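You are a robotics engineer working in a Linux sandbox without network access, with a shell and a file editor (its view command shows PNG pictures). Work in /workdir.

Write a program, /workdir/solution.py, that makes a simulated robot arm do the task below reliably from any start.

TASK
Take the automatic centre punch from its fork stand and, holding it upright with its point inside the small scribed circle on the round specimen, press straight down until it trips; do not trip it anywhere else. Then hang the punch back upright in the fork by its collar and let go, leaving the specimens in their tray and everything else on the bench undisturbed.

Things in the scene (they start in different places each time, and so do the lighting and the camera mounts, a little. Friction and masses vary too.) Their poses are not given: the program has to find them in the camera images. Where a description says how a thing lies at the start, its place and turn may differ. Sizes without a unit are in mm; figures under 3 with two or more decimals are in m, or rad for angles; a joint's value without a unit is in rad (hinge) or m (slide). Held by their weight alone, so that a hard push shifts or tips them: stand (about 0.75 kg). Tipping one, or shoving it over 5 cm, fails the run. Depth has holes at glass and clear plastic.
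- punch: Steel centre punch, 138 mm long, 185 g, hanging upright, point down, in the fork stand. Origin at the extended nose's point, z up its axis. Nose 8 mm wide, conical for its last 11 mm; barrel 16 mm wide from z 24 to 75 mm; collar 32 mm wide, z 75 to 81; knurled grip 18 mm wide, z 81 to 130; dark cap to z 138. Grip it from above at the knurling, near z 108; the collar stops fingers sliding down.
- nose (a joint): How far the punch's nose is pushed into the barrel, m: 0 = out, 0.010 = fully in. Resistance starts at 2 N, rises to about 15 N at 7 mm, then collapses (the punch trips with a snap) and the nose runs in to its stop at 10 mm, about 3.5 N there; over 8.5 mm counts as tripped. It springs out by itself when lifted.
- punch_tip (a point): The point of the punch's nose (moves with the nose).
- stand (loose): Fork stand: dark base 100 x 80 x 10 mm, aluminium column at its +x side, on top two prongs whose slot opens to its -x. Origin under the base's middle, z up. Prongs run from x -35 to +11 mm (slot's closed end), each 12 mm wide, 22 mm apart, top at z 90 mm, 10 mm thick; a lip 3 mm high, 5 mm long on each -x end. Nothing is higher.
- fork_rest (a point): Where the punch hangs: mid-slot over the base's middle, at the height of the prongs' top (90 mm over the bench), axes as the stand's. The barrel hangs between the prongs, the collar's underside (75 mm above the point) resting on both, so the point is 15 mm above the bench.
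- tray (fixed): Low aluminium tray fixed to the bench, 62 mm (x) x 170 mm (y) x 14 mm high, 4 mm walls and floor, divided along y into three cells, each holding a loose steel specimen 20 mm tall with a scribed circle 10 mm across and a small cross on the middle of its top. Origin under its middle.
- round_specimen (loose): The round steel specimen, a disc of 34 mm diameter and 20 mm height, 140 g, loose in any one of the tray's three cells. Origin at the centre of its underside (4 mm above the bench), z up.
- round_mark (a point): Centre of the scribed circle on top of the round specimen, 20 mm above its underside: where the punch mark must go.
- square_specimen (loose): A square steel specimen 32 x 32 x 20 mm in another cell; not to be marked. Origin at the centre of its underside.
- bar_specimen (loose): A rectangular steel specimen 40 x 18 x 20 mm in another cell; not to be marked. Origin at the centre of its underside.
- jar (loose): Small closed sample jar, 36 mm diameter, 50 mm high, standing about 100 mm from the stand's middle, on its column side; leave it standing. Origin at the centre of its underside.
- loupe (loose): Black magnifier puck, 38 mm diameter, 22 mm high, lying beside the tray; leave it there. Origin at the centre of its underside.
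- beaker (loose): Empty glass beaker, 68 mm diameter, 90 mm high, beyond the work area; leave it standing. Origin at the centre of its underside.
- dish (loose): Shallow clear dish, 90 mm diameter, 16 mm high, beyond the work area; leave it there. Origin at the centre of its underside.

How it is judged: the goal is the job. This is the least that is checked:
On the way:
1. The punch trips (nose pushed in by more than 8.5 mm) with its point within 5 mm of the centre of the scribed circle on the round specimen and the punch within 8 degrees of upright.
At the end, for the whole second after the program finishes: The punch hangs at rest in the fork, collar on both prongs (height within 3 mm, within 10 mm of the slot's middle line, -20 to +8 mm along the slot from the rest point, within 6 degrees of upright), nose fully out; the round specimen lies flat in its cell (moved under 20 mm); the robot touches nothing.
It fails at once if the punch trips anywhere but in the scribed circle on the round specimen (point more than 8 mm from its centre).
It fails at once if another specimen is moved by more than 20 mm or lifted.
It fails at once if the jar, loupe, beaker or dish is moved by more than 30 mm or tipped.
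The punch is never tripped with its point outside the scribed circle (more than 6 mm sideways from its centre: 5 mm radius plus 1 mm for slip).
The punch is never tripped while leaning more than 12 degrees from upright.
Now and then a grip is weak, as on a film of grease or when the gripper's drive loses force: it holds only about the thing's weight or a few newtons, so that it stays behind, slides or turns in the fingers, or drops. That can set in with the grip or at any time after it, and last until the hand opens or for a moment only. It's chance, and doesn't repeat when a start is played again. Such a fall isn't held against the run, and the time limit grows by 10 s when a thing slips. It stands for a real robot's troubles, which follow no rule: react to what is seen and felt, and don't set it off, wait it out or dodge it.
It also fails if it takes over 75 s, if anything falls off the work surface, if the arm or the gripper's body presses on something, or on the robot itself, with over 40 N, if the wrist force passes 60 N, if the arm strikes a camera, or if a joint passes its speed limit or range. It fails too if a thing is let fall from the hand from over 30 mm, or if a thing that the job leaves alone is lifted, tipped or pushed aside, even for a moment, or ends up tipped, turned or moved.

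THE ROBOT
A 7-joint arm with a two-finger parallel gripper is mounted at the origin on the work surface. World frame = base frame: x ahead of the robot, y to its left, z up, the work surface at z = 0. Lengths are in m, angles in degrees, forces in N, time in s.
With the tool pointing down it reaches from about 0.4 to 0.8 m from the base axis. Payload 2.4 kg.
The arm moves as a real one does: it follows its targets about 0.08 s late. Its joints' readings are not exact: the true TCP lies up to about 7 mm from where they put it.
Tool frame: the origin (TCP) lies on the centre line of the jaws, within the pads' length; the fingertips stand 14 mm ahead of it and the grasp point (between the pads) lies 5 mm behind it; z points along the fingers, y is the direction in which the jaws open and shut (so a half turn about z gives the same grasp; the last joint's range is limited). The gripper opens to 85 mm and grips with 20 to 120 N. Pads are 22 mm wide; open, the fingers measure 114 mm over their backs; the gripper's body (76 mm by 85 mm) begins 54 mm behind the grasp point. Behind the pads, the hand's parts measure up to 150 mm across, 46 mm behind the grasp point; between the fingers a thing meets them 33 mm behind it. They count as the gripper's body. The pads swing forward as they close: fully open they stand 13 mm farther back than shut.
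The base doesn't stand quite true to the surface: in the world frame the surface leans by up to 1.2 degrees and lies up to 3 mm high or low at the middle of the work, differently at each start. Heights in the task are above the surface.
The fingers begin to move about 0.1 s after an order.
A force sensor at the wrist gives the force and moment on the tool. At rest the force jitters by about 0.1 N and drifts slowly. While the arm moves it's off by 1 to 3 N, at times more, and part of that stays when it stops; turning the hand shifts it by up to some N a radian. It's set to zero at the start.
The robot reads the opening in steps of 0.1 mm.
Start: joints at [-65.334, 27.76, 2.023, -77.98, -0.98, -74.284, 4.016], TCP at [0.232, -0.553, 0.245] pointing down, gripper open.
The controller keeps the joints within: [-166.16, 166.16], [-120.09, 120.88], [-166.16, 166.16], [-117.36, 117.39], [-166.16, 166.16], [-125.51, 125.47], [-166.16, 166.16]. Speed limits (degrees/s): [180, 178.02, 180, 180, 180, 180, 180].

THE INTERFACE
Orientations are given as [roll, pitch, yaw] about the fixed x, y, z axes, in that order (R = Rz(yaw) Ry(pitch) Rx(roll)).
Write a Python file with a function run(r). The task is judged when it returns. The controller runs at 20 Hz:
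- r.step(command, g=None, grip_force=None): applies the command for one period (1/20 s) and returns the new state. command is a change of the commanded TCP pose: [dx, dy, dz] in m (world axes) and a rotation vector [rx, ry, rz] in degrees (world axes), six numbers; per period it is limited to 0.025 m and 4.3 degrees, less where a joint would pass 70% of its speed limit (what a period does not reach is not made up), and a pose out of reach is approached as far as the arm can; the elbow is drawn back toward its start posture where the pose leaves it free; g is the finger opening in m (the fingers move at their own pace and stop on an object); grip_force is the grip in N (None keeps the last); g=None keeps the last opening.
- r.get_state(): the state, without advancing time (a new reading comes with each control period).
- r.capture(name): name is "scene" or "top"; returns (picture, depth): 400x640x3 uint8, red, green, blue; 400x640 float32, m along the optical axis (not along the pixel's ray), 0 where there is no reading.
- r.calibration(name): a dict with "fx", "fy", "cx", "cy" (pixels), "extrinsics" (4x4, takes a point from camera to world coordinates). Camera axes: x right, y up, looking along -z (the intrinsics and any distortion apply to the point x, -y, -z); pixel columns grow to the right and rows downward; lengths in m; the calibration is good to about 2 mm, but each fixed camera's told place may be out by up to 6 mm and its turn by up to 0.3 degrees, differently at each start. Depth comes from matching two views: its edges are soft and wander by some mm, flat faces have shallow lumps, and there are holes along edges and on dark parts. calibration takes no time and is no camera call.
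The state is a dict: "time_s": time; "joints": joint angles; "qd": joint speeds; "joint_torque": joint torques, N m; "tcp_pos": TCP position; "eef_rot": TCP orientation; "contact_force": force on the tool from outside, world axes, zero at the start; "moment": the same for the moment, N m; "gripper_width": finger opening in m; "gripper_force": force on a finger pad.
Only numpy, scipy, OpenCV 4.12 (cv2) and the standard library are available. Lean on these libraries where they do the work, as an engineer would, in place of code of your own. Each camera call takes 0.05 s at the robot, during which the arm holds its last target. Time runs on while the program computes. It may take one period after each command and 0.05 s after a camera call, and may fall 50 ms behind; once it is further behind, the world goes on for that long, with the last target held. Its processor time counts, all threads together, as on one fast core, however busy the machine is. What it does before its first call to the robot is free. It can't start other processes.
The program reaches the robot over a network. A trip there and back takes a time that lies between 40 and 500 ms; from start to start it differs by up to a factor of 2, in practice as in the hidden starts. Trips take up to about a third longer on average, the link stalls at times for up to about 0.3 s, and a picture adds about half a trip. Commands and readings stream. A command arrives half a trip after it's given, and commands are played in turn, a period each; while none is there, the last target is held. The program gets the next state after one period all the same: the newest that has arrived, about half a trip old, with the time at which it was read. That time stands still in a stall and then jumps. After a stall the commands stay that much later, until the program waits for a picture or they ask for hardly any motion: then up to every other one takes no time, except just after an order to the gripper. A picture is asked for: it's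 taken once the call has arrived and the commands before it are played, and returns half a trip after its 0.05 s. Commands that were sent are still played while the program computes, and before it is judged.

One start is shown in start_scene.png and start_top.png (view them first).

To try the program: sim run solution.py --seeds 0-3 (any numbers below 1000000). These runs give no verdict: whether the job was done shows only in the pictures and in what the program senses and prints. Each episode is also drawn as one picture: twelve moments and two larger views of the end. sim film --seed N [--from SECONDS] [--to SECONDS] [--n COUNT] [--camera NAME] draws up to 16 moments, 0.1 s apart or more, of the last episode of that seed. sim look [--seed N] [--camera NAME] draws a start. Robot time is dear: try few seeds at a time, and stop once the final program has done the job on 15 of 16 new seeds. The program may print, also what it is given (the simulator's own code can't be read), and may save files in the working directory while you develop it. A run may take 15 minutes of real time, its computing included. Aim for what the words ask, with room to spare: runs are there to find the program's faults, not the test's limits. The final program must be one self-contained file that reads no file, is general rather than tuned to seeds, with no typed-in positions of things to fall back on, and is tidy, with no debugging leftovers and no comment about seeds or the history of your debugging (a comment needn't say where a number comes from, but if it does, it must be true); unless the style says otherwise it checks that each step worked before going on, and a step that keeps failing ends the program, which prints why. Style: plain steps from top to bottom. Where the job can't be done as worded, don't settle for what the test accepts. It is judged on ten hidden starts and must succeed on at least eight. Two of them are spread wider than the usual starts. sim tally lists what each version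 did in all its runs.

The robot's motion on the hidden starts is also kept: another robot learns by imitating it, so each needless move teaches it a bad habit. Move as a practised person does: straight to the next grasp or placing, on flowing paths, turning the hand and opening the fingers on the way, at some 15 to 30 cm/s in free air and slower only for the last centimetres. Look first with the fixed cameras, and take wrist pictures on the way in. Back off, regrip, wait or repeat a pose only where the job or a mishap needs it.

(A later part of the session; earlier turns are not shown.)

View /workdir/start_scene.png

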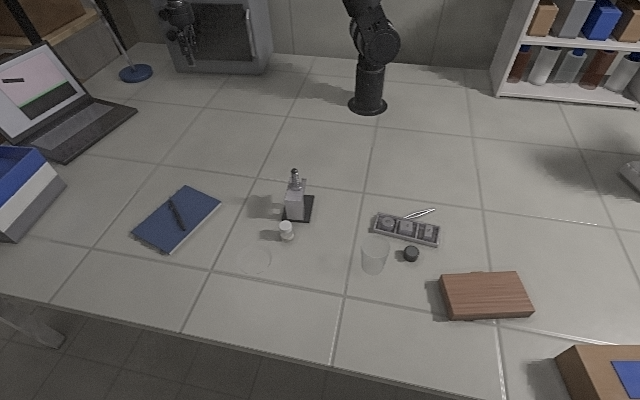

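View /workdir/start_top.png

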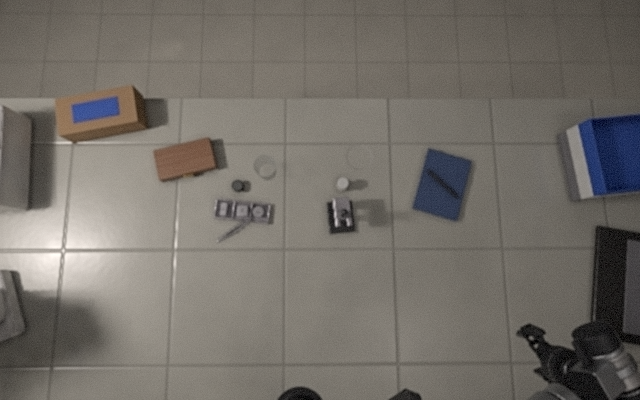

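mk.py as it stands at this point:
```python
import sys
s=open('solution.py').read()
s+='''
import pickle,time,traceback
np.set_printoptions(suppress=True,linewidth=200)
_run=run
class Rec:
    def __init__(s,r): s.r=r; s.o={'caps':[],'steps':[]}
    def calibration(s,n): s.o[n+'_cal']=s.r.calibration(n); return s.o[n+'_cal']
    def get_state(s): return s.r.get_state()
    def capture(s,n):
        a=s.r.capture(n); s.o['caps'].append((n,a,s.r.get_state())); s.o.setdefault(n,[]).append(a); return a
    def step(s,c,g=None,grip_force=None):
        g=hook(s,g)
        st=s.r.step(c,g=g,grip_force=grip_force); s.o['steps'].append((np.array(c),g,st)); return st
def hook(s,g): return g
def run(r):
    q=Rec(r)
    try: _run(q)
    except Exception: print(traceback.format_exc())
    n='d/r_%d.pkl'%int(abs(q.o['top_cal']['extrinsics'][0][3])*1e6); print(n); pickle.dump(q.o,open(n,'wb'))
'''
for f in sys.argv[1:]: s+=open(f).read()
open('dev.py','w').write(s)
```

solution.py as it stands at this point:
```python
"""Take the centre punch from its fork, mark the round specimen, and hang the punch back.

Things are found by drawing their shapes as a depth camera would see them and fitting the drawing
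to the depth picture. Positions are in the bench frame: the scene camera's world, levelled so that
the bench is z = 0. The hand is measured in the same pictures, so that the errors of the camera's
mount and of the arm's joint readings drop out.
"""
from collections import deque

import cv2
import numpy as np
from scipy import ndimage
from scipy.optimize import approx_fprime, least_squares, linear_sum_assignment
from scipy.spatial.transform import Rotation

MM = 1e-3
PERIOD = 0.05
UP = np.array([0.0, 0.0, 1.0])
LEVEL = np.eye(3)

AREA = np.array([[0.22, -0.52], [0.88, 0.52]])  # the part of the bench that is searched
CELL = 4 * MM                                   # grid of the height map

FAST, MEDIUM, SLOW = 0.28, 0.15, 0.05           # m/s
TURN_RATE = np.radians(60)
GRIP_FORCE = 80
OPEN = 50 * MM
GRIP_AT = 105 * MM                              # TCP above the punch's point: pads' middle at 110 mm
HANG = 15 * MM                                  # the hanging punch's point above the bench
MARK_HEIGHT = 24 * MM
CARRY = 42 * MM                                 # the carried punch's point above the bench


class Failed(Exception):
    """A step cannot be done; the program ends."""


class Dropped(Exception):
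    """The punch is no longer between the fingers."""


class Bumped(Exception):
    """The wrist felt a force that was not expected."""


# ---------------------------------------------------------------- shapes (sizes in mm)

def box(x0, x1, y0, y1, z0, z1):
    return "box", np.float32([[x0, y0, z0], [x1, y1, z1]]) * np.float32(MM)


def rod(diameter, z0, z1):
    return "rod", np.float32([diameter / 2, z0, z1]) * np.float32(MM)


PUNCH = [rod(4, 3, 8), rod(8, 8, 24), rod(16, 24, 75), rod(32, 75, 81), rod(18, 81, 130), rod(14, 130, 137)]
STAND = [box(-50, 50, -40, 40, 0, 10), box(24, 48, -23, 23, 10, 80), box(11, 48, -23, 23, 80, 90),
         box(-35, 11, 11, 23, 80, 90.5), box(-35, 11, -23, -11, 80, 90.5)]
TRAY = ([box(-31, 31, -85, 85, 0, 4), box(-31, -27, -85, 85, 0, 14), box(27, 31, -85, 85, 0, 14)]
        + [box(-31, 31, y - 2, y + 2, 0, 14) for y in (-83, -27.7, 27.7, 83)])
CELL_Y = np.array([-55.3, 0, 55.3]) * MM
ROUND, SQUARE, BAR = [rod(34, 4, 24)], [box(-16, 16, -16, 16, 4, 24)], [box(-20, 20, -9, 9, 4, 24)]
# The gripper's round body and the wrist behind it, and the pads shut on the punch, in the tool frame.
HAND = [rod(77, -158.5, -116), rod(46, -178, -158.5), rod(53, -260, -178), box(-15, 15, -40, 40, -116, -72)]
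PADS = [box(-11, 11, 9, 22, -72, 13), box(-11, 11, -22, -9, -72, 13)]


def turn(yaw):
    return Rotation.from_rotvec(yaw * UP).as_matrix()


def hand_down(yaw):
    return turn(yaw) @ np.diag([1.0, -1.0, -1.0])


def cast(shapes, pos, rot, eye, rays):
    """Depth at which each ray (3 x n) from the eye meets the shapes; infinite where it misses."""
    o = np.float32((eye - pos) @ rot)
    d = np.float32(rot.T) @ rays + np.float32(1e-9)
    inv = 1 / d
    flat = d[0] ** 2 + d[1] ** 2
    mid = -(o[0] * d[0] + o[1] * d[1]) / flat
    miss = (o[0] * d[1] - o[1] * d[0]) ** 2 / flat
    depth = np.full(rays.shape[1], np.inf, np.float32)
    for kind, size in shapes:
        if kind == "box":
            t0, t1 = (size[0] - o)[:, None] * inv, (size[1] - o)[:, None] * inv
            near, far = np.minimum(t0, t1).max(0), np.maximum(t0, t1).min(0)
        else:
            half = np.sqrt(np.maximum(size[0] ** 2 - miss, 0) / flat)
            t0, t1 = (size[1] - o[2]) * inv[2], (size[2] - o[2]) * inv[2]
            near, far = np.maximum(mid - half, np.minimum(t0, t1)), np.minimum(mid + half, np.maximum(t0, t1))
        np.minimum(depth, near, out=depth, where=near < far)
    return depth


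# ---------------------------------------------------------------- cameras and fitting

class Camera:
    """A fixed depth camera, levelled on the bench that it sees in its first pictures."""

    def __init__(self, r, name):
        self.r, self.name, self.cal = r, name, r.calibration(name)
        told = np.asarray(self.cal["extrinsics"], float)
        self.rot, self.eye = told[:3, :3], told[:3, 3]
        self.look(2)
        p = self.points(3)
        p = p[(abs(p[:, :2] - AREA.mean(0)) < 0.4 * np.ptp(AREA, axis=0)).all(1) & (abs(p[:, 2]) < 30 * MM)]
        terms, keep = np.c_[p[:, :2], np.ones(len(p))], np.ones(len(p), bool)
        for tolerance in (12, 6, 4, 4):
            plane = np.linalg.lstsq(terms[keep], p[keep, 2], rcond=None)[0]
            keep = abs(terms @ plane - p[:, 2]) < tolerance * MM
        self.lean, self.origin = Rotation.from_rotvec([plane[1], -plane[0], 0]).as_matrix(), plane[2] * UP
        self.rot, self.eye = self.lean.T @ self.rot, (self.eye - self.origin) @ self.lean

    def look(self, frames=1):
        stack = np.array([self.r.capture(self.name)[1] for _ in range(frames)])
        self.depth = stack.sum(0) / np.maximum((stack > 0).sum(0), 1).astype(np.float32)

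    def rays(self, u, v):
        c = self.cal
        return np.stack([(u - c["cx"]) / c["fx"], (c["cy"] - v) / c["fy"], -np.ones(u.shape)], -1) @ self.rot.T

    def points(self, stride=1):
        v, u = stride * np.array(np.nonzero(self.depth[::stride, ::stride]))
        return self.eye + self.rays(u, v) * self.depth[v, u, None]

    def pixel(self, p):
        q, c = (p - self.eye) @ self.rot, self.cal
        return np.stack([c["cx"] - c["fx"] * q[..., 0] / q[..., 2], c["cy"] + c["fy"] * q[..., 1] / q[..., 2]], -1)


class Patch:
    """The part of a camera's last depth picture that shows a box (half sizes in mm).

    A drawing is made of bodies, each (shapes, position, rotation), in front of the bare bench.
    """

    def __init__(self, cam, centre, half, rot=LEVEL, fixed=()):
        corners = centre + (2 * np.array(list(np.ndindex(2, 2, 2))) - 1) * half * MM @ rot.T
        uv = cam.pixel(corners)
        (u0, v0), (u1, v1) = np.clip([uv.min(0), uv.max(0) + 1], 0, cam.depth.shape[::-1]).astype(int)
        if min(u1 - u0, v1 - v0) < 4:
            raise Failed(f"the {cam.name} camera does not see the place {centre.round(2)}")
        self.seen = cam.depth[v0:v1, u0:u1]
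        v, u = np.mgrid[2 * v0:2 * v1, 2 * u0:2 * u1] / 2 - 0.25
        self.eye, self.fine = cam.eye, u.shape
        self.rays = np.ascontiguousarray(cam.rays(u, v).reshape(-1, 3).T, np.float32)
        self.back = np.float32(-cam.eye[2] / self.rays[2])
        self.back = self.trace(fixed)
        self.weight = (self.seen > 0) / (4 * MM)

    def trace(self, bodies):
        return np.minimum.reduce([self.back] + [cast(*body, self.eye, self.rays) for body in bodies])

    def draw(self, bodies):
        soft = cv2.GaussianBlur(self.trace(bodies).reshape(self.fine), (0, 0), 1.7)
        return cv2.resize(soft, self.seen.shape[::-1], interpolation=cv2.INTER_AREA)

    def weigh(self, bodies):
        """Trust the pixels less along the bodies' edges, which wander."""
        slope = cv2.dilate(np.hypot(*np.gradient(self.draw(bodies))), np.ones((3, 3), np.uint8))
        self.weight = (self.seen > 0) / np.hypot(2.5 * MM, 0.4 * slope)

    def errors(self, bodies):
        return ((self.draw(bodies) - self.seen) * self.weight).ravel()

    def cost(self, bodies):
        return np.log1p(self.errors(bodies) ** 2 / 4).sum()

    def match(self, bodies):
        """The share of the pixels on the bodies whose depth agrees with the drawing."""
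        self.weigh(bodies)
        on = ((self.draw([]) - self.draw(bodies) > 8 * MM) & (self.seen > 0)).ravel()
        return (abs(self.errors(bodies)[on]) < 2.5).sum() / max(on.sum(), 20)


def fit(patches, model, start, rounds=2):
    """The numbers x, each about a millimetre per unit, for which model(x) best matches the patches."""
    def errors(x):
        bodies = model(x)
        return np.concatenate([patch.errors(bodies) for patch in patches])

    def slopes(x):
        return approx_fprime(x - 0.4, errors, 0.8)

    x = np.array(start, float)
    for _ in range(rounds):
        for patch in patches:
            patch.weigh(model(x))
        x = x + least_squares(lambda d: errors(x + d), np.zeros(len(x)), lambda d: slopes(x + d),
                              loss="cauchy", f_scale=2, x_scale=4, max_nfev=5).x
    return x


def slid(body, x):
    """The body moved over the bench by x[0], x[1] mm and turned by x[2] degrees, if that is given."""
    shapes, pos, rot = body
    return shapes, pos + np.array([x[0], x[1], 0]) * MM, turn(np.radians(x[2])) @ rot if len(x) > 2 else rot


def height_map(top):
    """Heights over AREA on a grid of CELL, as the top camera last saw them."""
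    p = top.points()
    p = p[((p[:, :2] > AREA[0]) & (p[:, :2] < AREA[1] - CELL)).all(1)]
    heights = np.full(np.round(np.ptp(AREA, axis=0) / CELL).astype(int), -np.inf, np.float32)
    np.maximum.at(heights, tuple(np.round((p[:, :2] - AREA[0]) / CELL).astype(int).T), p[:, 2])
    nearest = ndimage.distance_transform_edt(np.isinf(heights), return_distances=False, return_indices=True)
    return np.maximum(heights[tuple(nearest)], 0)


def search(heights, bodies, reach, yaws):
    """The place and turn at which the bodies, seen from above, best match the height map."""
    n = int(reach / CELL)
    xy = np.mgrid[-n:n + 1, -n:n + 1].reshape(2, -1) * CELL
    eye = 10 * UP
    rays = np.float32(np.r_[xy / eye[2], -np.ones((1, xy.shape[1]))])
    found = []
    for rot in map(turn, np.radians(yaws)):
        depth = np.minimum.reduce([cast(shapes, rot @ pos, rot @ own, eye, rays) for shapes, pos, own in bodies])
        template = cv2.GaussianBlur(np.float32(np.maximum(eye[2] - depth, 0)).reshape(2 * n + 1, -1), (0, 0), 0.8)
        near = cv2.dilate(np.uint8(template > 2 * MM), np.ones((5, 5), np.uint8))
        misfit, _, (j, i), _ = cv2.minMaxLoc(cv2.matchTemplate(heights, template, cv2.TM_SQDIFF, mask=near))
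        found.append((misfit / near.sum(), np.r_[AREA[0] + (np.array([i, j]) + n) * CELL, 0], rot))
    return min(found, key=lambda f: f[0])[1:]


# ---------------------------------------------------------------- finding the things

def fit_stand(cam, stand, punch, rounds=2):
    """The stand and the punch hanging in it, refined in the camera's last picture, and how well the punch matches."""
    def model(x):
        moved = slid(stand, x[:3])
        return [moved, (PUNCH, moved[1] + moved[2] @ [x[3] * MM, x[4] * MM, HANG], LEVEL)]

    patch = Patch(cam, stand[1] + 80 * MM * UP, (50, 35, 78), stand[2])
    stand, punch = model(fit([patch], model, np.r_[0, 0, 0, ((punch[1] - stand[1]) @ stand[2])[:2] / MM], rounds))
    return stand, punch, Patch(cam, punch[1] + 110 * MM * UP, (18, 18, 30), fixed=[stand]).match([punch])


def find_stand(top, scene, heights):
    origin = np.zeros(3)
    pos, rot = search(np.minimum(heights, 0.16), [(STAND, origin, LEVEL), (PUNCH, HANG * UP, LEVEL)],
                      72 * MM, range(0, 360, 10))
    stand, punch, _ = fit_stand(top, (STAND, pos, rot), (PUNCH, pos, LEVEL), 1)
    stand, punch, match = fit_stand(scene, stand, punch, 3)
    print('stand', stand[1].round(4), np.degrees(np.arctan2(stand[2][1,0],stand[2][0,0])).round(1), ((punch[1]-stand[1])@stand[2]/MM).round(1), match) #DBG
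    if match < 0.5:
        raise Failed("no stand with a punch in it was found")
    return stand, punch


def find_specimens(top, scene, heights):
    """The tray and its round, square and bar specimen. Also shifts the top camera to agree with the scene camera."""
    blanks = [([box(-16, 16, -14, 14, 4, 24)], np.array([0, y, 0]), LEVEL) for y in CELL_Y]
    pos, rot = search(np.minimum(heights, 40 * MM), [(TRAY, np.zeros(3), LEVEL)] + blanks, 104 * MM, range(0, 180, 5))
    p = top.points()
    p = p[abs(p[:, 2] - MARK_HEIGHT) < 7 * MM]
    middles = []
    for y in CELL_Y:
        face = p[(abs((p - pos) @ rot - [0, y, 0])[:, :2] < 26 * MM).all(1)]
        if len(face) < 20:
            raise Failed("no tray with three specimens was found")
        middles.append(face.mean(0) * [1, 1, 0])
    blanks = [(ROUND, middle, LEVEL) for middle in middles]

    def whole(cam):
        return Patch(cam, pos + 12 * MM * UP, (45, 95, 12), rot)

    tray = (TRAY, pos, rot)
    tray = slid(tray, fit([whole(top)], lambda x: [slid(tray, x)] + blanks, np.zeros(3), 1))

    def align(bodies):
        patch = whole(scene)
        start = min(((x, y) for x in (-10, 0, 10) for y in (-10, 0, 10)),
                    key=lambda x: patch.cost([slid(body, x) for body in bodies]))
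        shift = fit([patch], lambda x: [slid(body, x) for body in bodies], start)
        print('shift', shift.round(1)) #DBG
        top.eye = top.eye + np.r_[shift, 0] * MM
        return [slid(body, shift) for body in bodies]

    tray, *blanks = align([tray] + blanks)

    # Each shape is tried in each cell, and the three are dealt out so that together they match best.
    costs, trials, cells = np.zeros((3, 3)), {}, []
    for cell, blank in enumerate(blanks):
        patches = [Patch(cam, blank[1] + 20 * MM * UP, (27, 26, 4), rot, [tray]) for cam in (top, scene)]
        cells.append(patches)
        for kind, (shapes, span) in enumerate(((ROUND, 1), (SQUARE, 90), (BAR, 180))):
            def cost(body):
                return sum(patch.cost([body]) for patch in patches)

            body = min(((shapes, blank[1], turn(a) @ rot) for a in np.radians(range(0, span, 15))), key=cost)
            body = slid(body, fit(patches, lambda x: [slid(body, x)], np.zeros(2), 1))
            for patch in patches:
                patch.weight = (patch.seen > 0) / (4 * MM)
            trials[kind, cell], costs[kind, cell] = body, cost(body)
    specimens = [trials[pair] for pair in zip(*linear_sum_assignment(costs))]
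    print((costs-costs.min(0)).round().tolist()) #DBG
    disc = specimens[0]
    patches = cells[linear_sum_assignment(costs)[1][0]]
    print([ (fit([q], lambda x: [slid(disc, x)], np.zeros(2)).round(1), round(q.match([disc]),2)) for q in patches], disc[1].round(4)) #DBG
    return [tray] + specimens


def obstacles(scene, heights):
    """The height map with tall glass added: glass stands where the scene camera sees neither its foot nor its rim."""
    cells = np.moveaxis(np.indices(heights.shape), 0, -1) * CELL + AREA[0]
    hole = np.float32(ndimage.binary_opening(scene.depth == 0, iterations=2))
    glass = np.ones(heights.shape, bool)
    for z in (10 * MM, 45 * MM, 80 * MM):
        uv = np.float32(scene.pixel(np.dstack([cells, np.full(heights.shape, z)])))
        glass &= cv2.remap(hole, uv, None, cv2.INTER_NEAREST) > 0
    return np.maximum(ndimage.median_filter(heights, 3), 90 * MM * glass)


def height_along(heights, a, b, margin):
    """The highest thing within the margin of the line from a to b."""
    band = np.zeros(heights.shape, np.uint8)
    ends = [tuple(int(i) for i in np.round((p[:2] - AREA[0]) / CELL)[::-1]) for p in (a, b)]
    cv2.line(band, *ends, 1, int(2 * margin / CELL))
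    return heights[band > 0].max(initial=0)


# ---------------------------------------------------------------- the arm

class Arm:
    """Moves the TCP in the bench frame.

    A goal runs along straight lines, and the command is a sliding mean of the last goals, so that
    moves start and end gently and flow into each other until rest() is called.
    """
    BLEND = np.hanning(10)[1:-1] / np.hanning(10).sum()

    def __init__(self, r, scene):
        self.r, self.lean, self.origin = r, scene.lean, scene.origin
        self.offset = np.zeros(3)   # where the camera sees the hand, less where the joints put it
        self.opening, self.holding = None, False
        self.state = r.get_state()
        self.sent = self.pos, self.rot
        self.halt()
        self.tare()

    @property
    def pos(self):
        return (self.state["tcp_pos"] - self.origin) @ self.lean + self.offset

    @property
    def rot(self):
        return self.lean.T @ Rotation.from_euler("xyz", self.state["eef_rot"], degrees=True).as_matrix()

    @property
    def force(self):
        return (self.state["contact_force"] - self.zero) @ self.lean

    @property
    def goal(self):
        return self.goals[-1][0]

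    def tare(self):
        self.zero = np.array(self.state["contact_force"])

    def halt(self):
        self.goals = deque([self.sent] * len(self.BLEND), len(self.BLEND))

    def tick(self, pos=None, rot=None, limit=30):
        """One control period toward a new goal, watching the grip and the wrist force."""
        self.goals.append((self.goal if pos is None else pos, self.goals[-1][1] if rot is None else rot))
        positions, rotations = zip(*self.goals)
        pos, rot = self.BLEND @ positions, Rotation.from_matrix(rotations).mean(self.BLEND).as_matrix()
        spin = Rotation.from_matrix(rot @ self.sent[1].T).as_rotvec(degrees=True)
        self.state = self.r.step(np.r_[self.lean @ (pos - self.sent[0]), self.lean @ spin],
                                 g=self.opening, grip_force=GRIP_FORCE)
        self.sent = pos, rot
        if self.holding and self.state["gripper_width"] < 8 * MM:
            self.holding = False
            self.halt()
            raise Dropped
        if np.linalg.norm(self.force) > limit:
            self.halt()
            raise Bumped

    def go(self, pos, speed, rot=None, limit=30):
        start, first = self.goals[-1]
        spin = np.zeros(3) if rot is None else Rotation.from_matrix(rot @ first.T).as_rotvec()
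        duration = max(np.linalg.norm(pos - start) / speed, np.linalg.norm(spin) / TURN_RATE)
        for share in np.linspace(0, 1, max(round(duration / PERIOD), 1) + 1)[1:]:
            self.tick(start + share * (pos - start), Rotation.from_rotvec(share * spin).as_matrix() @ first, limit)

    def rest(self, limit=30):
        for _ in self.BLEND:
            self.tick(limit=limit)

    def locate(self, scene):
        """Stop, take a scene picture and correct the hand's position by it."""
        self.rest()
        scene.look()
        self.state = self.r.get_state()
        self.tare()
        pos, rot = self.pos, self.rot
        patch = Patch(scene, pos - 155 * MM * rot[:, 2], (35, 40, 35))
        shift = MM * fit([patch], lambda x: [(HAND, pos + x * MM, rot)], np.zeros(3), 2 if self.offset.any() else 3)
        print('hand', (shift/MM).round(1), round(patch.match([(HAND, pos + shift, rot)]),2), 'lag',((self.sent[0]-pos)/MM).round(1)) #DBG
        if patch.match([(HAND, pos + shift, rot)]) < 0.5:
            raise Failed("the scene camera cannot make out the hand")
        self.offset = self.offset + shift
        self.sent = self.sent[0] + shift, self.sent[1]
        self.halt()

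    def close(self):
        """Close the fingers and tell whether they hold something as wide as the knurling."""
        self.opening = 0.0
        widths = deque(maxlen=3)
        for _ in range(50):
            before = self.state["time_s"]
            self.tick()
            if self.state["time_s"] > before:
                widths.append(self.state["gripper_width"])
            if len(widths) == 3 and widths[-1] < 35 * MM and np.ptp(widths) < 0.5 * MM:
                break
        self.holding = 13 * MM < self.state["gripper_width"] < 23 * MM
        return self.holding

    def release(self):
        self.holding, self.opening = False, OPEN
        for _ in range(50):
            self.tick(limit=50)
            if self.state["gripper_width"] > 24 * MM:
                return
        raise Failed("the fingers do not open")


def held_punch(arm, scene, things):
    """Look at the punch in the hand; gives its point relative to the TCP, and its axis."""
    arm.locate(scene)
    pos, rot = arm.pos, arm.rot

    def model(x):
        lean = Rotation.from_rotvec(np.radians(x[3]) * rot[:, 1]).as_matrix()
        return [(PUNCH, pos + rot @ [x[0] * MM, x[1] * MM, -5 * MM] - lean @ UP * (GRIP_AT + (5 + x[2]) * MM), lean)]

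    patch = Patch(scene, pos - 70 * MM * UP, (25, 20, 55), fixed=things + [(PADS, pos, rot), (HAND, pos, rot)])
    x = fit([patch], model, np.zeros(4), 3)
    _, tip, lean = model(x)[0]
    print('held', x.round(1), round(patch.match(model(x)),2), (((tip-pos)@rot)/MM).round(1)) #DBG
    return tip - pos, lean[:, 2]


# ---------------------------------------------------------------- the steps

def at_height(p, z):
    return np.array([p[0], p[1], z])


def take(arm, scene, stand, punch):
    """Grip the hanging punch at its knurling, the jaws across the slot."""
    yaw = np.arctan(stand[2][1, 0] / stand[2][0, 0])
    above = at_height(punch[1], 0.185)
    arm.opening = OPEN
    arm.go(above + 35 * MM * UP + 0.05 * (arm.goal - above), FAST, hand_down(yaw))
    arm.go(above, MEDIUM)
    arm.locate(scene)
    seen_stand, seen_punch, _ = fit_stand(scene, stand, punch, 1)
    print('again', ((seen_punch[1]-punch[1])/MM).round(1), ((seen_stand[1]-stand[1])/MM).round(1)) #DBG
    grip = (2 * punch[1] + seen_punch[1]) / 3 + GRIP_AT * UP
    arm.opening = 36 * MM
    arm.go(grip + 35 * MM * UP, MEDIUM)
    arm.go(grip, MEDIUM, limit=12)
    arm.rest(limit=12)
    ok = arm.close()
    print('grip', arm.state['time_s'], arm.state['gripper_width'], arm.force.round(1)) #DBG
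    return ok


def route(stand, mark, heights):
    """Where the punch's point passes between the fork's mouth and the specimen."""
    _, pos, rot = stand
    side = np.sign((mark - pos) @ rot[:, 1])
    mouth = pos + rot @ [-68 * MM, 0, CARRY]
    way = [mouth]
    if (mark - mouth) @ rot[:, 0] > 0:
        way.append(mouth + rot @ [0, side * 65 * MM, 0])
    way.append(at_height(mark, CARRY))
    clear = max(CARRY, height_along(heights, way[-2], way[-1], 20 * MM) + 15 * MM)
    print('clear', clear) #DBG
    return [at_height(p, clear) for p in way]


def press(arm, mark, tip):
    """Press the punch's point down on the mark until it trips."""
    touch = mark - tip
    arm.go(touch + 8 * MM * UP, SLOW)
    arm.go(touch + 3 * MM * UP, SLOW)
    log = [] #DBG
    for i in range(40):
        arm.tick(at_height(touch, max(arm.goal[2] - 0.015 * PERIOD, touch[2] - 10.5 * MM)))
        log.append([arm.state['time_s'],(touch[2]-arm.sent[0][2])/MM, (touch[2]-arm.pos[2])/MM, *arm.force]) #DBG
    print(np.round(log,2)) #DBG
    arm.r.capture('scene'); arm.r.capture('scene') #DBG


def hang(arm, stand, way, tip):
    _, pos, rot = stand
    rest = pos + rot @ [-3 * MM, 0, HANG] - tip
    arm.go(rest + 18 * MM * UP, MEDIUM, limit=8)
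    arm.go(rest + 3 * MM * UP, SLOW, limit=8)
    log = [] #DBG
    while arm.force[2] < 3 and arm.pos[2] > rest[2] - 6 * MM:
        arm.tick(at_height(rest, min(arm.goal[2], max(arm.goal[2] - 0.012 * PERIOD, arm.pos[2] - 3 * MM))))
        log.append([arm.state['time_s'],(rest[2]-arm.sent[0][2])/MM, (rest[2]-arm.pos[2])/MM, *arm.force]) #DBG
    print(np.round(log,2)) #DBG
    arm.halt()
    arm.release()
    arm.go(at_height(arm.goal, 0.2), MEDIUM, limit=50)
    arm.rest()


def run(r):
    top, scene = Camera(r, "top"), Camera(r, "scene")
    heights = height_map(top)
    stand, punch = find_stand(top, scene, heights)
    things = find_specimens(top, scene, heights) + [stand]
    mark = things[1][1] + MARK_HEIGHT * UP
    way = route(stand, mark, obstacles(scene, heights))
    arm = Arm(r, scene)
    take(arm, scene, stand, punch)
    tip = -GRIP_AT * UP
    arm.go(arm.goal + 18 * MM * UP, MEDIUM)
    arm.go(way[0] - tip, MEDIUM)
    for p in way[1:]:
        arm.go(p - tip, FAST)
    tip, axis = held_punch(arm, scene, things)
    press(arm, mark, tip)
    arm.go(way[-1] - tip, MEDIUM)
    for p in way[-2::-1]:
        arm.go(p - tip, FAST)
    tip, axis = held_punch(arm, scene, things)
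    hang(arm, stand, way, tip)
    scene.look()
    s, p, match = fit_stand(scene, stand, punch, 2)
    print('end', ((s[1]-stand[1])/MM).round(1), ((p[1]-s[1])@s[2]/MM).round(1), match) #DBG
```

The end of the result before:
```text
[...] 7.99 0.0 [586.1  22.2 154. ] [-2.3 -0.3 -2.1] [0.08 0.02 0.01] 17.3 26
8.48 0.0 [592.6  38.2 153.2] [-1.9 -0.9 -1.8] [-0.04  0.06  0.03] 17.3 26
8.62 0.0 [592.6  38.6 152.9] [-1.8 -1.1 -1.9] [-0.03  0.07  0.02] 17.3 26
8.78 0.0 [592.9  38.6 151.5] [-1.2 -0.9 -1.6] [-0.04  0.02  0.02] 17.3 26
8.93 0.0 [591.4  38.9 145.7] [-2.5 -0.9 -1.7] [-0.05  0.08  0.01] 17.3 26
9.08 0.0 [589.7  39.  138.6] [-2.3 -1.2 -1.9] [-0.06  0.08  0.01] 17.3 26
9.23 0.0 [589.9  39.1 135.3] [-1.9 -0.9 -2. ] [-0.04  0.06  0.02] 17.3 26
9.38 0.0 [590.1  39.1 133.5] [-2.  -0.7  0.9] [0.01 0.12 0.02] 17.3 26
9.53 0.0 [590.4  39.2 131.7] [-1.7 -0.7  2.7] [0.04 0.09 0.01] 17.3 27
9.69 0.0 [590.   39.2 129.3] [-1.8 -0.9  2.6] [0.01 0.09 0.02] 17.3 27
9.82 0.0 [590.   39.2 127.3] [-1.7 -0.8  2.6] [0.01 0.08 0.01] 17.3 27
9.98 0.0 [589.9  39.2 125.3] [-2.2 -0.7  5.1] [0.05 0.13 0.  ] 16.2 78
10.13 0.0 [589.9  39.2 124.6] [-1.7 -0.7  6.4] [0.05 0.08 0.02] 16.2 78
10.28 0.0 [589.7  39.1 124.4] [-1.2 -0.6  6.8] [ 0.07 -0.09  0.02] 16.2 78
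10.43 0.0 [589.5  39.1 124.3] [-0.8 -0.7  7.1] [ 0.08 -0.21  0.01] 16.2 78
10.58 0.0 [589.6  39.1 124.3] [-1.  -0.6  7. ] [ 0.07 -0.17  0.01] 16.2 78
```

```bash
cd /workdir; python3 - <<'E'
s=open('solution.py').read()
s=s[:s.index('def held_punch')]
s=s.replace("CARRY = 42 * MM ","CARRY = 72 * MM ")
s=s.replace('''    def tare(self):''','''    @property
    def weak(self):
        return self.holding and self.state["gripper_force"] < 0.6 * GRIP_FORCE

    def tare(self):''')
s=s.replace('''    def go(self, pos, speed, rot=None, limit=30):
        start, first = self.goals[-1]
        spin = np.zeros(3) if rot is None else Rotation.from_matrix(rot @ first.T).as_rotvec()
        duration = max(np.linalg.norm(pos - start) / speed, np.linalg.norm(spin) / TURN_RATE)
        for share in np.linspace(0, 1, max(round(duration / PERIOD), 1) + 1)[1:]:
            self.tick(start + share * (pos - start), Rotation.from_rotvec(share * spin).as_matrix() @ first, limit)
''','''    def go(self, pos, speed, rot=None, limit=30, until=lambda: False):
        """Run the goal to a pose, at half speed while the grip feels weak."""
        start, first = self.goals[-1]
        spin = np.zeros(3) if rot is None else Rotation.from_matrix(rot @ first.T).as_rotvec()
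        duration = max(np.linalg.norm(pos - start) / speed, np.linalg.norm(spin) / TURN_RATE)
        periods, done = max(round(duration / PERIOD), 1), 0
        while done < periods and not until():
            done = min(done + (0.5 if self.weak else 1), periods)
            share = done / periods
            self.tick(start + share * (pos - start), Rotation.from_rotvec(share * spin).as_matrix() @ first, limit)
''')
s+='''def held_punch(arm, scene, things):
    """Look at the punch in the hand; gives its point relative to the TCP, and its axis."""
    arm.locate(scene)
    pos, rot = arm.pos, arm.rot

    def model(x):
        """x: shift along and across the pads, slide down the punch's axis, and lean between the pads."""
        lean = Rotation.from_rotvec(np.radians(x[3]) * rot[:, 1]).as_matrix()
        return [(PUNCH, pos + rot @ [x[0] * MM, x[1] * MM, 0] - lean[:, 2] * (GRIP_AT + x[2] * MM), lean)]

    patch = Patch(scene, pos - 75 * MM * UP, (35, 20, 60), rot, things + [(PADS, pos, rot), (HAND, pos, rot)])
    x = fit([patch], model, np.zeros(4), 3)
    if patch.match(model(x)) < 0.9 or abs(x[2]) > 8 or abs(x[3]) > 4:
        patch.weight = (patch.seen > 0) / (20 * MM)
        starts = [(0, 0, slide, lean) for slide in range(-8, 40, 12) for lean in range(-24, 25, 8)]
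        x = fit([patch], model, min(starts, key=lambda x: patch.cost(model(x))), 3)
    _, tip, lean = model(x)[0]
    print('held', arm.state['time_s'], x.round(1), round(patch.match(model(x)),2), (((tip-pos)@rot)/MM).round(1)) #DBG
    if patch.match(model(x)) < 0.7:
        raise Failed("the scene camera cannot make out the punch in the hand")
    return tip - pos, lean[:, 2]


# ---------------------------------------------------------------- the steps

def at_height(p, z):
    return np.array([p[0], p[1], z])


def take(arm, scene, stand, punch):
    """Grip the hanging punch at its knurling, the jaws across the slot."""
    yaw = np.arctan(stand[2][1, 0] / stand[2][0, 0])
    above = at_height(punch[1], 0.185)
    arm.opening = OPEN
    arm.go(above + 35 * MM * UP + 0.05 * (arm.goal - above), FAST, hand_down(yaw))
    arm.go(above, MEDIUM)
    arm.locate(scene)
    seen_stand, seen_punch, _ = fit_stand(scene, stand, punch, 1)
    print('again', ((seen_punch[1]-punch[1])/MM).round(1), ((seen_stand[1]-stand[1])/MM).round(1)) #DBG
    grip = (2 * punch[1] + seen_punch[1]) / 3 + GRIP_AT * UP
    arm.opening = 36 * MM
    arm.go(grip + 35 * MM * UP, MEDIUM)
    arm.go(grip, MEDIUM, limit=12)
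    arm.rest(limit=12)
    ok = arm.close()
    print('grip', arm.state['time_s'], arm.state['gripper_width'], arm.force.round(1)) #DBG
    return ok


def route(stand, mark, heights):
    """Where the punch's point passes between the fork's mouth and the specimen."""
    _, pos, rot = stand
    side = np.sign((mark - pos) @ rot[:, 1])
    mouth = pos + rot @ [-62 * MM, 0, CARRY]
    way = [mouth]
    if (mark - mouth) @ rot[:, 0] > 0:
        way.append(mouth + rot @ [0, side * 65 * MM, 0])
    way.append(at_height(mark, CARRY))
    clear = max(CARRY, height_along(heights, way[-2], way[-1], 20 * MM) + 30 * MM)
    print('clear', clear) #DBG
    return [at_height(p, clear) for p in way]


def push(arm, touch, give):
    """Press down until the nose has tripped and is felt at its stop; touch is the TCP's height at first contact.

    Gives up, before the punch trips, once the hand has sunk `give` farther than the nose's spring accounts for.
    """
    lowest = max(touch - give, MARK_HEIGHT + 88 * MM)
    felt = []
    for _ in range(200):
        z, force = arm.pos[2], arm.force[2]
        felt.append((z, force))
        peak = max(f for _, f in felt)
        # The nose's spring stiffens by under 2 N per mm; only its stop is harder than that.
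        if peak > 12 and any(force - f > 4 + 2.5 * (before - z) / MM for before, f in felt if before < touch - 6 * MM):
            print('trip', arm.state['time_s'], round((touch-z)/MM,1), round(peak,1), [round(f) for _,f in felt]) #DBG
            arm.halt()
            return True
        if force < 12 and (peak < 12 or z < touch - 11.5 * MM) and (force > 4 or z < touch):
            touch = z + max(force - 2, 0) * 7 * MM / 13
            felt = felt[-1:] if peak >= 12 else felt
        if touch < lowest:
            break
        speed = 0.02 if arm.goal[2] > touch - 11 * MM else 0.003
        arm.tick(arm.goal - speed * PERIOD * UP, limit=35)
    print('no trip', arm.state['time_s'], [round(f) for _,f in felt]) #DBG
    arm.halt()
    return False


def press(arm, scene, things, mark):
    """Aim the punch at the mark and trip it; False if it has to be gripped afresh first."""
    tip, axis = held_punch(arm, scene, things)
    if axis[2] < np.cos(np.radians(5)) or -tip[2] > GRIP_AT + 25 * MM:
        return False
    touch = mark - tip
    arm.go(touch + 10 * MM * UP, 0.1)
    arm.go(touch + 2 * MM * UP, SLOW)
    ok = push(arm, touch[2], 4 * MM)
    if not ok:
        tip, axis = held_punch(arm, scene, things)
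        arm.zero = zero
        print('off', ((arm.pos + tip - mark)/MM).round(1)) #DBG
        if axis[2] < np.cos(np.radians(6)) or np.linalg.norm((arm.pos + tip - mark)[:2]) > 4 * MM:
            return False
        ok = push(arm, arm.pos[2], 45 * MM)
    print('xy', ((arm.pos-touch)/MM).round(1)) #DBG
    getattr(arm.r,'extra',lambda *a:0)('press',arm) #DBG
    return ok


def hang(arm, scene, things, stand):
    """From the fork's mouth or from within its slot, set the collar down on the prongs and let go."""
    _, pos, rot = stand
    tip, axis = held_punch(arm, scene, things)
    arm.tare()
    rest = pos + rot @ [-3 * MM, 0, HANG] - tip
    arm.go(at_height(rest, rest[2] + min(CARRY - HANG, 1)) if np.linalg.norm((arm.goal - rest)[:2]) > 20 * MM else at_height(rest, arm.goal[2]), MEDIUM, limit=8)
    arm.go(at_height(rest, min(arm.goal[2], rest[2] + 12 * MM)), MEDIUM, limit=8)
    arm.go(at_height(rest, min(arm.goal[2], rest[2] + 2 * MM)), SLOW, limit=8)
    log = [] #DBG
    for _ in range(80):
        if arm.force[2] > 2.5 or arm.pos[2] < rest[2] - 6 * MM:
            break
        floor = min(rest[2] - 1 * MM, arm.pos[2] - 3 * MM)
        arm.tick(at_height(rest, max(arm.goal[2] - 0.012 * PERIOD, floor)))
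        log.append(arm.force) #DBG
    print('down', arm.state['time_s'], ((arm.pos-rest)/MM).round(1), np.abs(log).max(0).round(1) if log else None) #DBG
    arm.halt()
    arm.release()


def run(r):
    top, scene = Camera(r, "top"), Camera(r, "scene")
    heights = height_map(top)
    stand, punch = find_stand(top, scene, heights)
    things = find_specimens(top, scene, heights) + [stand]
    mark = things[1][1] + MARK_HEIGHT * UP
    way = route(stand, mark, obstacles(scene, heights))
    arm = Arm(r, scene)
    take(arm, scene, stand, punch)
    tip = -GRIP_AT * UP
    arm.go(at_height(arm.goal, way[0][2]) - tip, MEDIUM)
    arm.go(way[0] - tip, MEDIUM)
    for p in way[1:-1]:
        arm.go(p - tip, FAST)
    arm.go(way[-1] - tip + (way[-2] - way[-1]) * 0.05, FAST)
    arm.go(at_height(mark, 60 * MM) - tip, MEDIUM)
    print('pressed', press(arm, scene, things, mark))
    arm.go(at_height(arm.goal, way[-1][2]) - tip, MEDIUM, limit=45)
    for p in way[-2::-1]:
        arm.go(p - tip, FAST)
    hang(arm, scene, things, stand)
    arm.go(at_height(arm.goal, 0.2), MEDIUM, limit=50)
    arm.rest()
    scene.look(2)
    s, p, match = fit_stand(scene, stand, punch, 2)
    print('end', ((s[1]-stand[1])/MM).round(1), ((p[1]-s[1])@s[2]/MM).round(1), match) #DBG
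'''
s=s.replace("        arm.zero = zero\n","").replace("        self.state = self.r.get_state()\n        self.tare()\n","        self.state = self.r.get_state()\n")
s=s.replace("    touch = mark - tip\n","    arm.tare()\n    touch = mark - tip\n").replace("    arm.locate(scene)\n    seen_stand","    arm.locate(scene)\n    arm.tare()\n    seen_stand")
open('solution.py','w').write(s)
m=open('mk.py').read()
m=m.replace("    def step(s,c","""    def extra(s,tag,arm):
        for i in range(4): arm.tick(limit=50)
        s.o[tag]=[(s.r.capture('scene'),s.r.get_state()) for i in range(3)]; s.o[tag+'_off']=arm.offset
    def step(s,c""").replace("    n='d/r_","""    w=[st['time_s'] for c,g,st in q.o['steps'] if g==0 and 12e-3<st['gripper_width']<19e-3 and st['gripper_force']<60]
    if len(w)>1: print('WEAK',w[0],w[-1],len(w))
    n='d/r_""")
open('mk.py','w').write(m)
E
python3 mk.py; sim run dev.py --seeds 3-12
```

```text
seed 3: ran (18.44 s, 0.62 s of it while the program computed)
  peaks (forces smoothed over 0.04 s; joint_speed as a share of its limit): {'wrist_N': 13.52, 'joint_speed': 0.21}
  printed:
    stand [0.5712 0.054  0.    ] -19.6 [-4.7 -0.3 15. ] 1.0
    shift [-1.7  5.2]
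    [[42.0, 105.0, 0.0], [0.0, 135.0, 37.0], [129.0, 0.0, 86.0]]
    [(array([ 0.8, -0.1]), np.float64(1.0)), (array([-1.1,  0. ]), np.float64(1.0))] [ 0.4499 -0.1342  0.    ]
    clear 0.07200000000000001
    hand [-2.2 -2.7 -1.4] 0.98 lag [-0.   0.9 -0.9]
    again [ 0.1  0.1 -0. ] [ 0.2 -0.1  0. ]
    grip 6.4 0.016224 [-0.3  0.1  3.2]
    hand [-1.6 -0.6  0.6] 0.95 lag [-0.1 -0.6 -0.7]
    held 8.8167 [-1.1  1.1  2.7 -2.2] 1.0 [ -5.3   1.1 107.6]
    trip 10.5167 11.2 15.5 [0, 0, 0, 1, 0, 0, 0, 0, 0, 0, 0, 0, 0, 3, 5, 6, 8, 10, 12, 14, 15, 16, 15, 14, 11, 6, 11]
    xy [  0.6  -0.  -12.1]
    pressed True
    hand [ 1.6  0.4 -0.4] 0.96 lag [ 0.5 -0.2 -0.3]
    held 13.5 [0.6 1.5 1.  0.6] 1.0 [  1.7   1.5 106. ]
    down 15.1 [ 0.1 -0.1  0.2] [0.6 0.4 4.4]
    end [-0.5 -0.   0. ] [-2.8  1.9 15. ] 1.0
    d/r_395428.pkl
seed 4: ran (19.73 s, 0.55 s of it while the program computed)
  peaks (forces smoothed over 0.04 s; joint_speed as a share of its limit): {'wrist_N': 18.82, 'joint_speed': 0.21}
  printed:
    stand [0.4612 0.1435 0.    ] 23.6 [-2.   0.2 15. ] 1.0
    shift [3.  1.4]
    [[0.0, 24.0, 151.0], [30.0, 0.0, 188.0], [112.0, 96.0, 0.0]]
    [(array([-0.3, -0.4]), np.float64(1.0)), (array([0.4, 0.3]), np.float64(1.0))] [ 0.5673 -0.2083  0.    ]
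    clear 0.07200000000000001
    hand [-1.3 -2.7  4.9] 0.95 lag [-0.3  1.  -1. ]
    again [-0.5 -0.4  0. ] [ 0.1 -0.5  0. ]
    grip 6.7333 0.01612 [-0.9 -0.1  3.9]
    hand [-2.2 -0.1  1.7] 0.97 lag [ 0.5 -1.1 -0.4]
    held 9.6333 [-1.   0.1  3.1 -0.8] 0.97 [ -2.4   0.3 108.1]
    trip 11.575 11.2 15.5 [1, 1, 1, 0, 0, -1, -1, -1, 0, 0, 0, 1, 3, 5, 6, 7, 9, 11, 12, 14, 15, 16, 16, 15, 14, 11, 9, 6, 10, 10, 10, 11]
    xy [  0.6  -0.4 -11.1]
    pressed True
    hand [2.4 1.1 0.5] 0.98 lag [ 0.3  0.4 -1.2]
    held 14.9833 [ 3.4  0.2  1.4 -2.9] 0.98 [ -2.2   0.1 106.2]
    down 16.4333 [0.3 0.1 1.8] [ 2.5  1.4 16.9]
    end [ 0.2 -0.2  0. ] [-1.4 -1.9 15. ] 0.9947916666666666
    d/r_410870.pkl
seed 5: ran (20.73 s, 0.58 s of it while the program computed)
  peaks (forces smoothed over 0.04 s; joint_speed as a share of its limit): {'wrist_N': 17.93, 'joint_speed': 0.21}
  printed:
    stand [0.5624 0.1521 0.    ] -26.2 [ 0.9  0.7 15. ] 1.0
    shift [ 2.8 -0.3]
    [[0.0, 109.0, 0.0], [2.0, 127.0, 35.0], [86.0, 0.0, 91.0]]
    [(array([-0.6, -0.2]), np.float64(1.0)), (array([1.5, 0.4]), np.float64(1.0))] [ 0.4366 -0.1401  0.    ]
    clear 0.07200000000000001
    hand [ 1.9 -4.5  3.3] 0.98 lag [-0.2  1.2 -0.6]
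    again [-0.5 -0.7 -0. ] [-0.5 -0.   0. ]
    grip 6.9167 0.016224 [-1.1  0.   3.1]
    hand [-1.3 -0.2  0.8] 0.95 lag [ 0.2 -0.5 -0.6]
    held 9.7 [-0.2 -0.3  0.8 -1.4] 0.99 [ -2.9  -0.3 105.8]
    trip 11.65 11.6 15.4 [1, 1, 1, 0, 0, 0, 0, 0, 0, 0, 0, 0, 3, 4, 6, 8, 10, 11, 13, 14, 15, 15, 14, 12, 9, 10, 12, 12, 13, 14, 15, 15]
    xy [  0.8  -0.8 -11.4]
    pressed True
    hand [ 2.2  0.3 -1.4] 0.97 lag [0.7 0.5 0.5]
    held 15.1667 [ 0.1 -0.1  0.8 -1.7] 1.0 [ -2.9  -0.2 105.8]
    down 17.1667 [ 0.  -0.4 -0.7] [0.6 0.4 4.7]
    end [-0.7  0.1  0. ] [-1.  -1.3 15. ] 1.0
    d/r_405745.pkl
seed 6: ran (17.66 s, 0.53 s of it while the program computed)
  peaks (forces smoothed over 0.04 s; joint_speed as a share of its limit): {'wrist_N': 14.06, 'joint_speed': 0.2}
  printed:
    stand [ 0.4783 -0.2248  0.    ] -8.6 [-4. -0. 15.] 1.0
    shift [5.  5.3]
    [[16.0, 0.0, 133.0], [0.0, 40.0, 157.0], [111.0, 108.0, 0.0]]
    [(array([-0.1, -0.1]), np.float64(1.0)), (array([0.5, 0.4]), np.float64(1.0))] [0.5217 0.0399 0.    ]
    clear 0.07200000000000001
    hand [ 0.7 -3.5  2.2] 0.98 lag [ 1.   0.8 -0.4]
    again [-0.3  0.8  0. ] [ 0.5 -0.4  0. ]
    grip 5.2167 0.016224 [-0.6  0.4  3.1]
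    hand [ 0.1  2.  -0.3] 0.98 lag [ 0.4  1.6 -1.2]
    held 7.7333 [ 3.6  0.7  2.1 -1.3] 0.99 [  1.    0.5 107. ]
    trip 9.6833 11.3 15.3 [1, 1, 0, 0, 0, 0, -1, 0, 0, 0, 0, 0, 0, 3, 4, 6, 7, 9, 11, 12, 14, 15, 15, 15, 15, 14, 12, 10, 8, 6, 10, 12]
    xy [  0.4  -0.4 -12.4]
    pressed True
    hand [ 0.1 -1.9  0.9] 0.98 lag [ 0.1  0.8 -0.9]
    held 12.8667 [ 1.4 -0.8  1.2 -0.8] 1.0 [ -0.3  -0.8 106.2]
    down 14.4667 [ 0.4 -0.2  0.5] [0.9 0.6 3.7]
    end [ 0.4 -0.5  0. ] [-2.2  1.2 15. ] 0.9946236559139785
    d/r_449865.pkl
seed 7: ran (19.48 s, 0.62 s of it while the program computed)
  peaks (forces smoothed over 0.04 s; joint_speed as a share of its limit): {'wrist_N': 14.72, 'joint_speed': 0.18}
  printed:
    stand [0.6391 0.1261 0.    ] -24.7 [-2.7 -0.3 15. ] 0.9962406015037594
    shift [-3.5  5.5]
    [[24.0, 0.0, 151.0], [0.0, 40.0, 178.0], [115.0, 111.0, 0.0]]
    [(array([ 0.3, -0.1]), np.float64(1.0)), (array([0.1, 0. ]), np.float64(1.0))] [ 0.5164 -0.131   0.    ]
    clear 0.07200000000000001
    hand [-2.9 -0.6  2.1] 0.96 lag [-0.1  1.3 -0.5]
    again [0.3 0.1 0. ] [ 0.3 -0.4  0. ]
    grip 6.4833 0.016224 [-0.7  0.3  2.9]
    hand [-2.4 -0.7  1.4] 0.94 lag [-0.1 -0.6 -0.7]
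    held 9.05 [-1.5  0.6  0.8  1.2] 0.98 [  0.6   0.6 105.8]
    trip 11.05 11.3 15.9 [1, 1, 1, 0, 0, 0, -1, 0, 0, 2, 4, 6, 7, 9, 10, 12, 13, 15, 15, 16, 15, 14, 13, 10, 8, 8, 10, 10, 11, 11, 12, 13, 14]
    xy [ 0.8 -0.8 -9.8]
    pressed True
    hand [ 2.8 -0.4 -1.1] 0.97 lag [ 0.5 -0.3 -0.3]
    held 14.3333 [ 1.  -0.   1.9 -2.7] 0.99 [ -4.1  -0.  106.7]
    down 16.175 [ 0.3 -0.4 -0.7] [1.  0.8 2.5]
    end [ 0.5 -0.5  0. ] [ 1.1 -0.6 15. ] 0.9877551020408163
    d/r_380815.pkl
seed 8: ran (20.64 s, 0.51 s of it while the program computed)
  peaks (forces smoothed over 0.04 s; joint_speed as a share of its limit): {'wrist_N': 19.14, 'joint_speed': 0.18}
  printed:
    stand [ 0.5566 -0.2482  0.    ] -8.9 [-1.8  0.6 15. ] 1.0
    shift [1.2 5. ]
    [[0.0, 0.0, 155.0], [40.0, 0.0, 181.0], [84.0, 74.0, 0.0]]
    [(array([-0.2,  0.9]), np.float64(1.0)), (array([ 0.1, -0.4]), np.float64(1.0))] [0.5227 0.1999 0.    ]
    clear 0.07200000000000001
    hand [-1.9 -3.8 -2.7] 0.96 lag [ 0.8  0.9 -0.6]
    again [-0.6 -0.3 -0. ] [-0.2  0.   0. ]
    grip 6.15 0.016224 [-0.2 -0.   1.9]
    hand [ 2.6  2.6 -1.5] 0.99 lag [-0.2  1.6 -1.4]
    held 9.4167 [ 2.   0.2 -1.3 -0.5] 0.94 [  0.8   0.1 103.7]
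    trip 11.2667 11.6 15.7 [0, 1, 1, 1, 1, 0, 0, 0, 0, 0, 0, 3, 5, 6, 8, 10, 11, 13, 14, 15, 16, 15, 14, 11, 7, 7, 7, 7, 7, 14]
    xy [ 0.8 -0.2 -8.7]
    pressed True
    hand [-3.9 -4.6  2. ] 0.97 lag [-0.  -0.3 -0.8]
    held 15.5917 [ 0.   0.1 -1.5 -0. ] 0.99 [ -0.2   0.3 103.5]
    down 17.0417 [ 0.2 -0.5  3.1] [ 1.1  1.  11.1]
    end [ 0.1 -0.1  0. ] [-0.3 -0.  15. ] 1.0
    d/r_435795.pkl
seed 9: ran (19.92 s, 0.59 s of it while the program computed)
  peaks (forces smoothed over 0.04 s; joint_speed as a share of its limit): {'wrist_N': 30.0, 'joint_speed': 0.19}
  printed:
    stand [0.5218 0.0844 0.    ] 24.0 [-2.3  0.5 15. ] 1.0
    shift [-9.6  4.7]
    [[141.0, 0.0, 0.0], [158.0, 35.0, 4.0], [0.0, 101.0, 92.0]]
    [(array([-0.3, -0.6]), np.float64(0.99)), (array([0.7, 0.6]), np.float64(1.0))] [ 0.5692 -0.1779  0.    ]
    clear 0.07200000000000001
    hand [-4.  -1.4  1.3] 0.97 lag [-0.3  1.1 -0.7]
    again [-0.3  0.5 -0. ] [ 0.  -0.5  0. ]
    grip 6.8083 0.016224 [-1.4 -0.5  4. ]
    hand [-1.9 -0.4 -1.1] 0.98 lag [ 0.6 -0.2 -0.1]
    held 9.375 [-0.5 -0.1  2.3 -0.6] 1.0 [ -1.6   0.1 107.3]
    trip 11.675 11.7 16.0 [1, 1, 1, 1, 0, 0, 0, 0, 0, 0, 0, 0, 0, 0, 1, 3, 5, 6, 8, 10, 12, 13, 14, 15, 16, 15, 14, 12, 8, 11, 11, 11, 12, 13, 13, 14, 14, 15, 15]
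    xy [  0.9  -0.  -13.4]
    pressed True
    hand [2.3 2.1 1.4] 0.97 lag [ 0.2  0.2 -0.7]
    held 15.0333 [ 3.6  1.1 -2.6 -0.1] 0.94 [  3.3   1.  102.4]
    down 16.3917 [ 0.2 -0.4  3.4] [ 3.7  1.9 24.9]
    end [-0.5 -0.4  0. ] [-6.  -1.3 15. ] 1.0
    d/r_422255.pkl
seed 10: ran (18.5 s, 0.62 s of it while the program computed)
  peaks (forces smoothed over 0.04 s; joint_speed as a share of its limit): {'wrist_N': 13.85, 'joint_speed': 0.19}
  printed:
    stand [ 0.5481 -0.248   0.    ] 20.2 [ 1.3  0.8 15. ] 0.9954128440366973
    shift [1.1 7.9]
    [[130.0, 0.0, 11.0], [162.0, 31.0, 0.0], [0.0, 120.0, 115.0]]
    [(array([1.3, 0.8]), np.float64(1.0)), (array([-1.5, -0.5]), np.float64(1.0))] [0.487  0.0853 0.    ]
    clear 0.07200000000000001
    hand [-1.9  1.6  0.5] 0.97 lag [ 0.9  0.8 -0.4]
    again [-1.  -0.1  0. ] [0.  0.1 0. ]
    grip 5.3 0.01612 [-0.8  0.2  2.5]
    hand [ 2.6 -0.3  1.2] 0.98 lag [ 0.   1.9 -1.1]
    held 8.2583 [ 0.4  0.   3.5 -1.7] 0.99 [ -3.   -0.1 108.5]
    trip 10.0667 11.2 15.1 [1, 1, 0, -1, -1, -1, -1, 0, -1, 0, 3, 4, 6, 7, 9, 11, 12, 14, 14, 15, 15, 14, 13, 12, 10, 6, 9, 11, 13]
    xy [ 0.2 -0.4 -9.6]
    pressed True
    hand [-3.2  1.  -0.2] 0.98 lag [-0.3 -0.4 -1.5]
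    held 13.4833 [-1.9  1.1  5.1  1.8] 0.98 [  1.2   1.1 110.1]
    down 15.2833 [ 0.2 -0.4  0. ] [0.8 0.4 2.9]
    end [-0.2  0.4  0. ] [-3.3 -2.1 15. ] 0.9894179894179894
    WEAK 8.6583 8.7083 2
    d/r_448973.pkl
seed 11: ran (8.77 s, 0.52 s of it while the program computed)
  peaks (forces smoothed over 0.04 s; joint_speed as a share of its limit): {'wrist_N': 8.06, 'joint_speed': 0.18}
  printed:
    stand [ 0.4741 -0.0855  0.    ] -21.8 [-2.2  0.7 15. ] 1.0
    shift [ 2.9 -1.2]
    [[164.0, 16.0, 0.0], [185.0, 0.0, 19.0], [0.0, 88.0, 75.0]]
    [(array([1.3, 1.5]), np.float64(1.0)), (array([-1.7, -1.4]), np.float64(1.0))] [0.416  0.0804 0.    ]
    clear 0.07200000000000001
    hand [-4.7 -5.7  0.3] 0.96 lag [ 0.9  0.8 -0.3]
    again [ 0.5 -1.2  0. ] [0. 0. 0.]
    grip 6.2833 0.016224 [-0.9 -0.   4.3]
    Traceback (most recent call last):
      File "/workdir/dev.py", line 619, in run
        try: _run(q)
             ~~~~^^^
      File "/workdir/dev.py", line 585, in run
        arm.go(way[0] - tip, MEDIUM)
        ~~~~~~^^^^^^^^^^^^^^^^^^^^^^
      File "/workdir/dev.py", line 396, in go
        self.tick(start + share * (pos - start), Rotation.from_rotvec(share * spin).as_matrix() @ first, limit)
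        ~~~~~~~~~^^^^^^^^^^^^^^^^^^^^^^^^^^^^^^^^^^^^^^^^^^^^^^^^^^^^^^^^^^^^^^^^^^^^^^^^^^^^^^^^^^^^^^^^^^^^^^
      File "/workdir/dev.py", line 382, in tick
        raise Dropped
    program.Dropped
    
    WEAK 6.4917 7.125 14
    d/r_392722.pkl
seed 12: ran (9.39 s, 0.49 s of it while the program computed)
  peaks (forces smoothed over 0.04 s; joint_speed as a share of its limit): {'wrist_N': 8.17, 'joint_speed': 0.2}
  printed:
    stand [0.5505 0.2438 0.    ] -21.6 [-0.4 -0.4 15. ] 1.0
    shift [-0.5 -1.8]
    [[39.0, 0.0, 124.0], [0.0, 41.0, 135.0], [140.0, 135.0, 0.0]]
    [(array([-0.3,  0.4]), np.float64(1.0)), (array([0.3, 0.1]), np.float64(1.0))] [ 0.6197 -0.1057  0.    ]
    clear 0.07200000000000001
    hand [-0.6 -1.  -6.2] 0.99 lag [-0.3  0.8 -0.7]
    again [ 0.8  0.3 -0. ] [-0.4  0.3  0. ]
    grip 7.025 0.016224 [-1.  -0.1  3.8]
    Traceback (most recent call last):
      File "/workdir/dev.py", line 619, in run
        try: _run(q)
             ~~~~^^^
      File "/workdir/dev.py", line 585, in run
        arm.go(way[0] - tip, MEDIUM)
        ~~~~~~^^^^^^^^^^^^^^^^^^^^^^
      File "/workdir/dev.py", line 396, in go
        self.tick(start + share * (pos - start), Rotation.from_rotvec(share * spin).as_matrix() @ first, limit)
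        ~~~~~~~~~^^^^^^^^^^^^^^^^^^^^^^^^^^^^^^^^^^^^^^^^^^^^^^^^^^^^^^^^^^^^^^^^^^^^^^^^^^^^^^^^^^^^^^^^^^^^^^
      File "/workdir/dev.py", line 382, in tick
        raise Dropped
    program.Dropped
    
    WEAK 6.875 7.875 16
    d/r_398931.pkl
seed 3 drawn, picture: /workdir/pics/film_23_3.png
seed 4 drawn, picture: /workdir/pics/film_23_4.png
seed 5 drawn, picture: /workdir/pics/film_23_5.png
seed 6 drawn, picture: /workdir/pics/film_23_6.png
seed 7 drawn, picture: /workdir/pics/film_23_7.png
seed 8 drawn, picture: /workdir/pics/film_23_8.png
seed 9 drawn, picture: /workdir/pics/film_23_9.png
seed 10 drawn, picture: /workdir/pics/film_23_10.png
seed 11 drawn, picture: /workdir/pics/film_23_11.png
seed 12 drawn, picture: /workdir/pics/film_23_12.png
10 run
```

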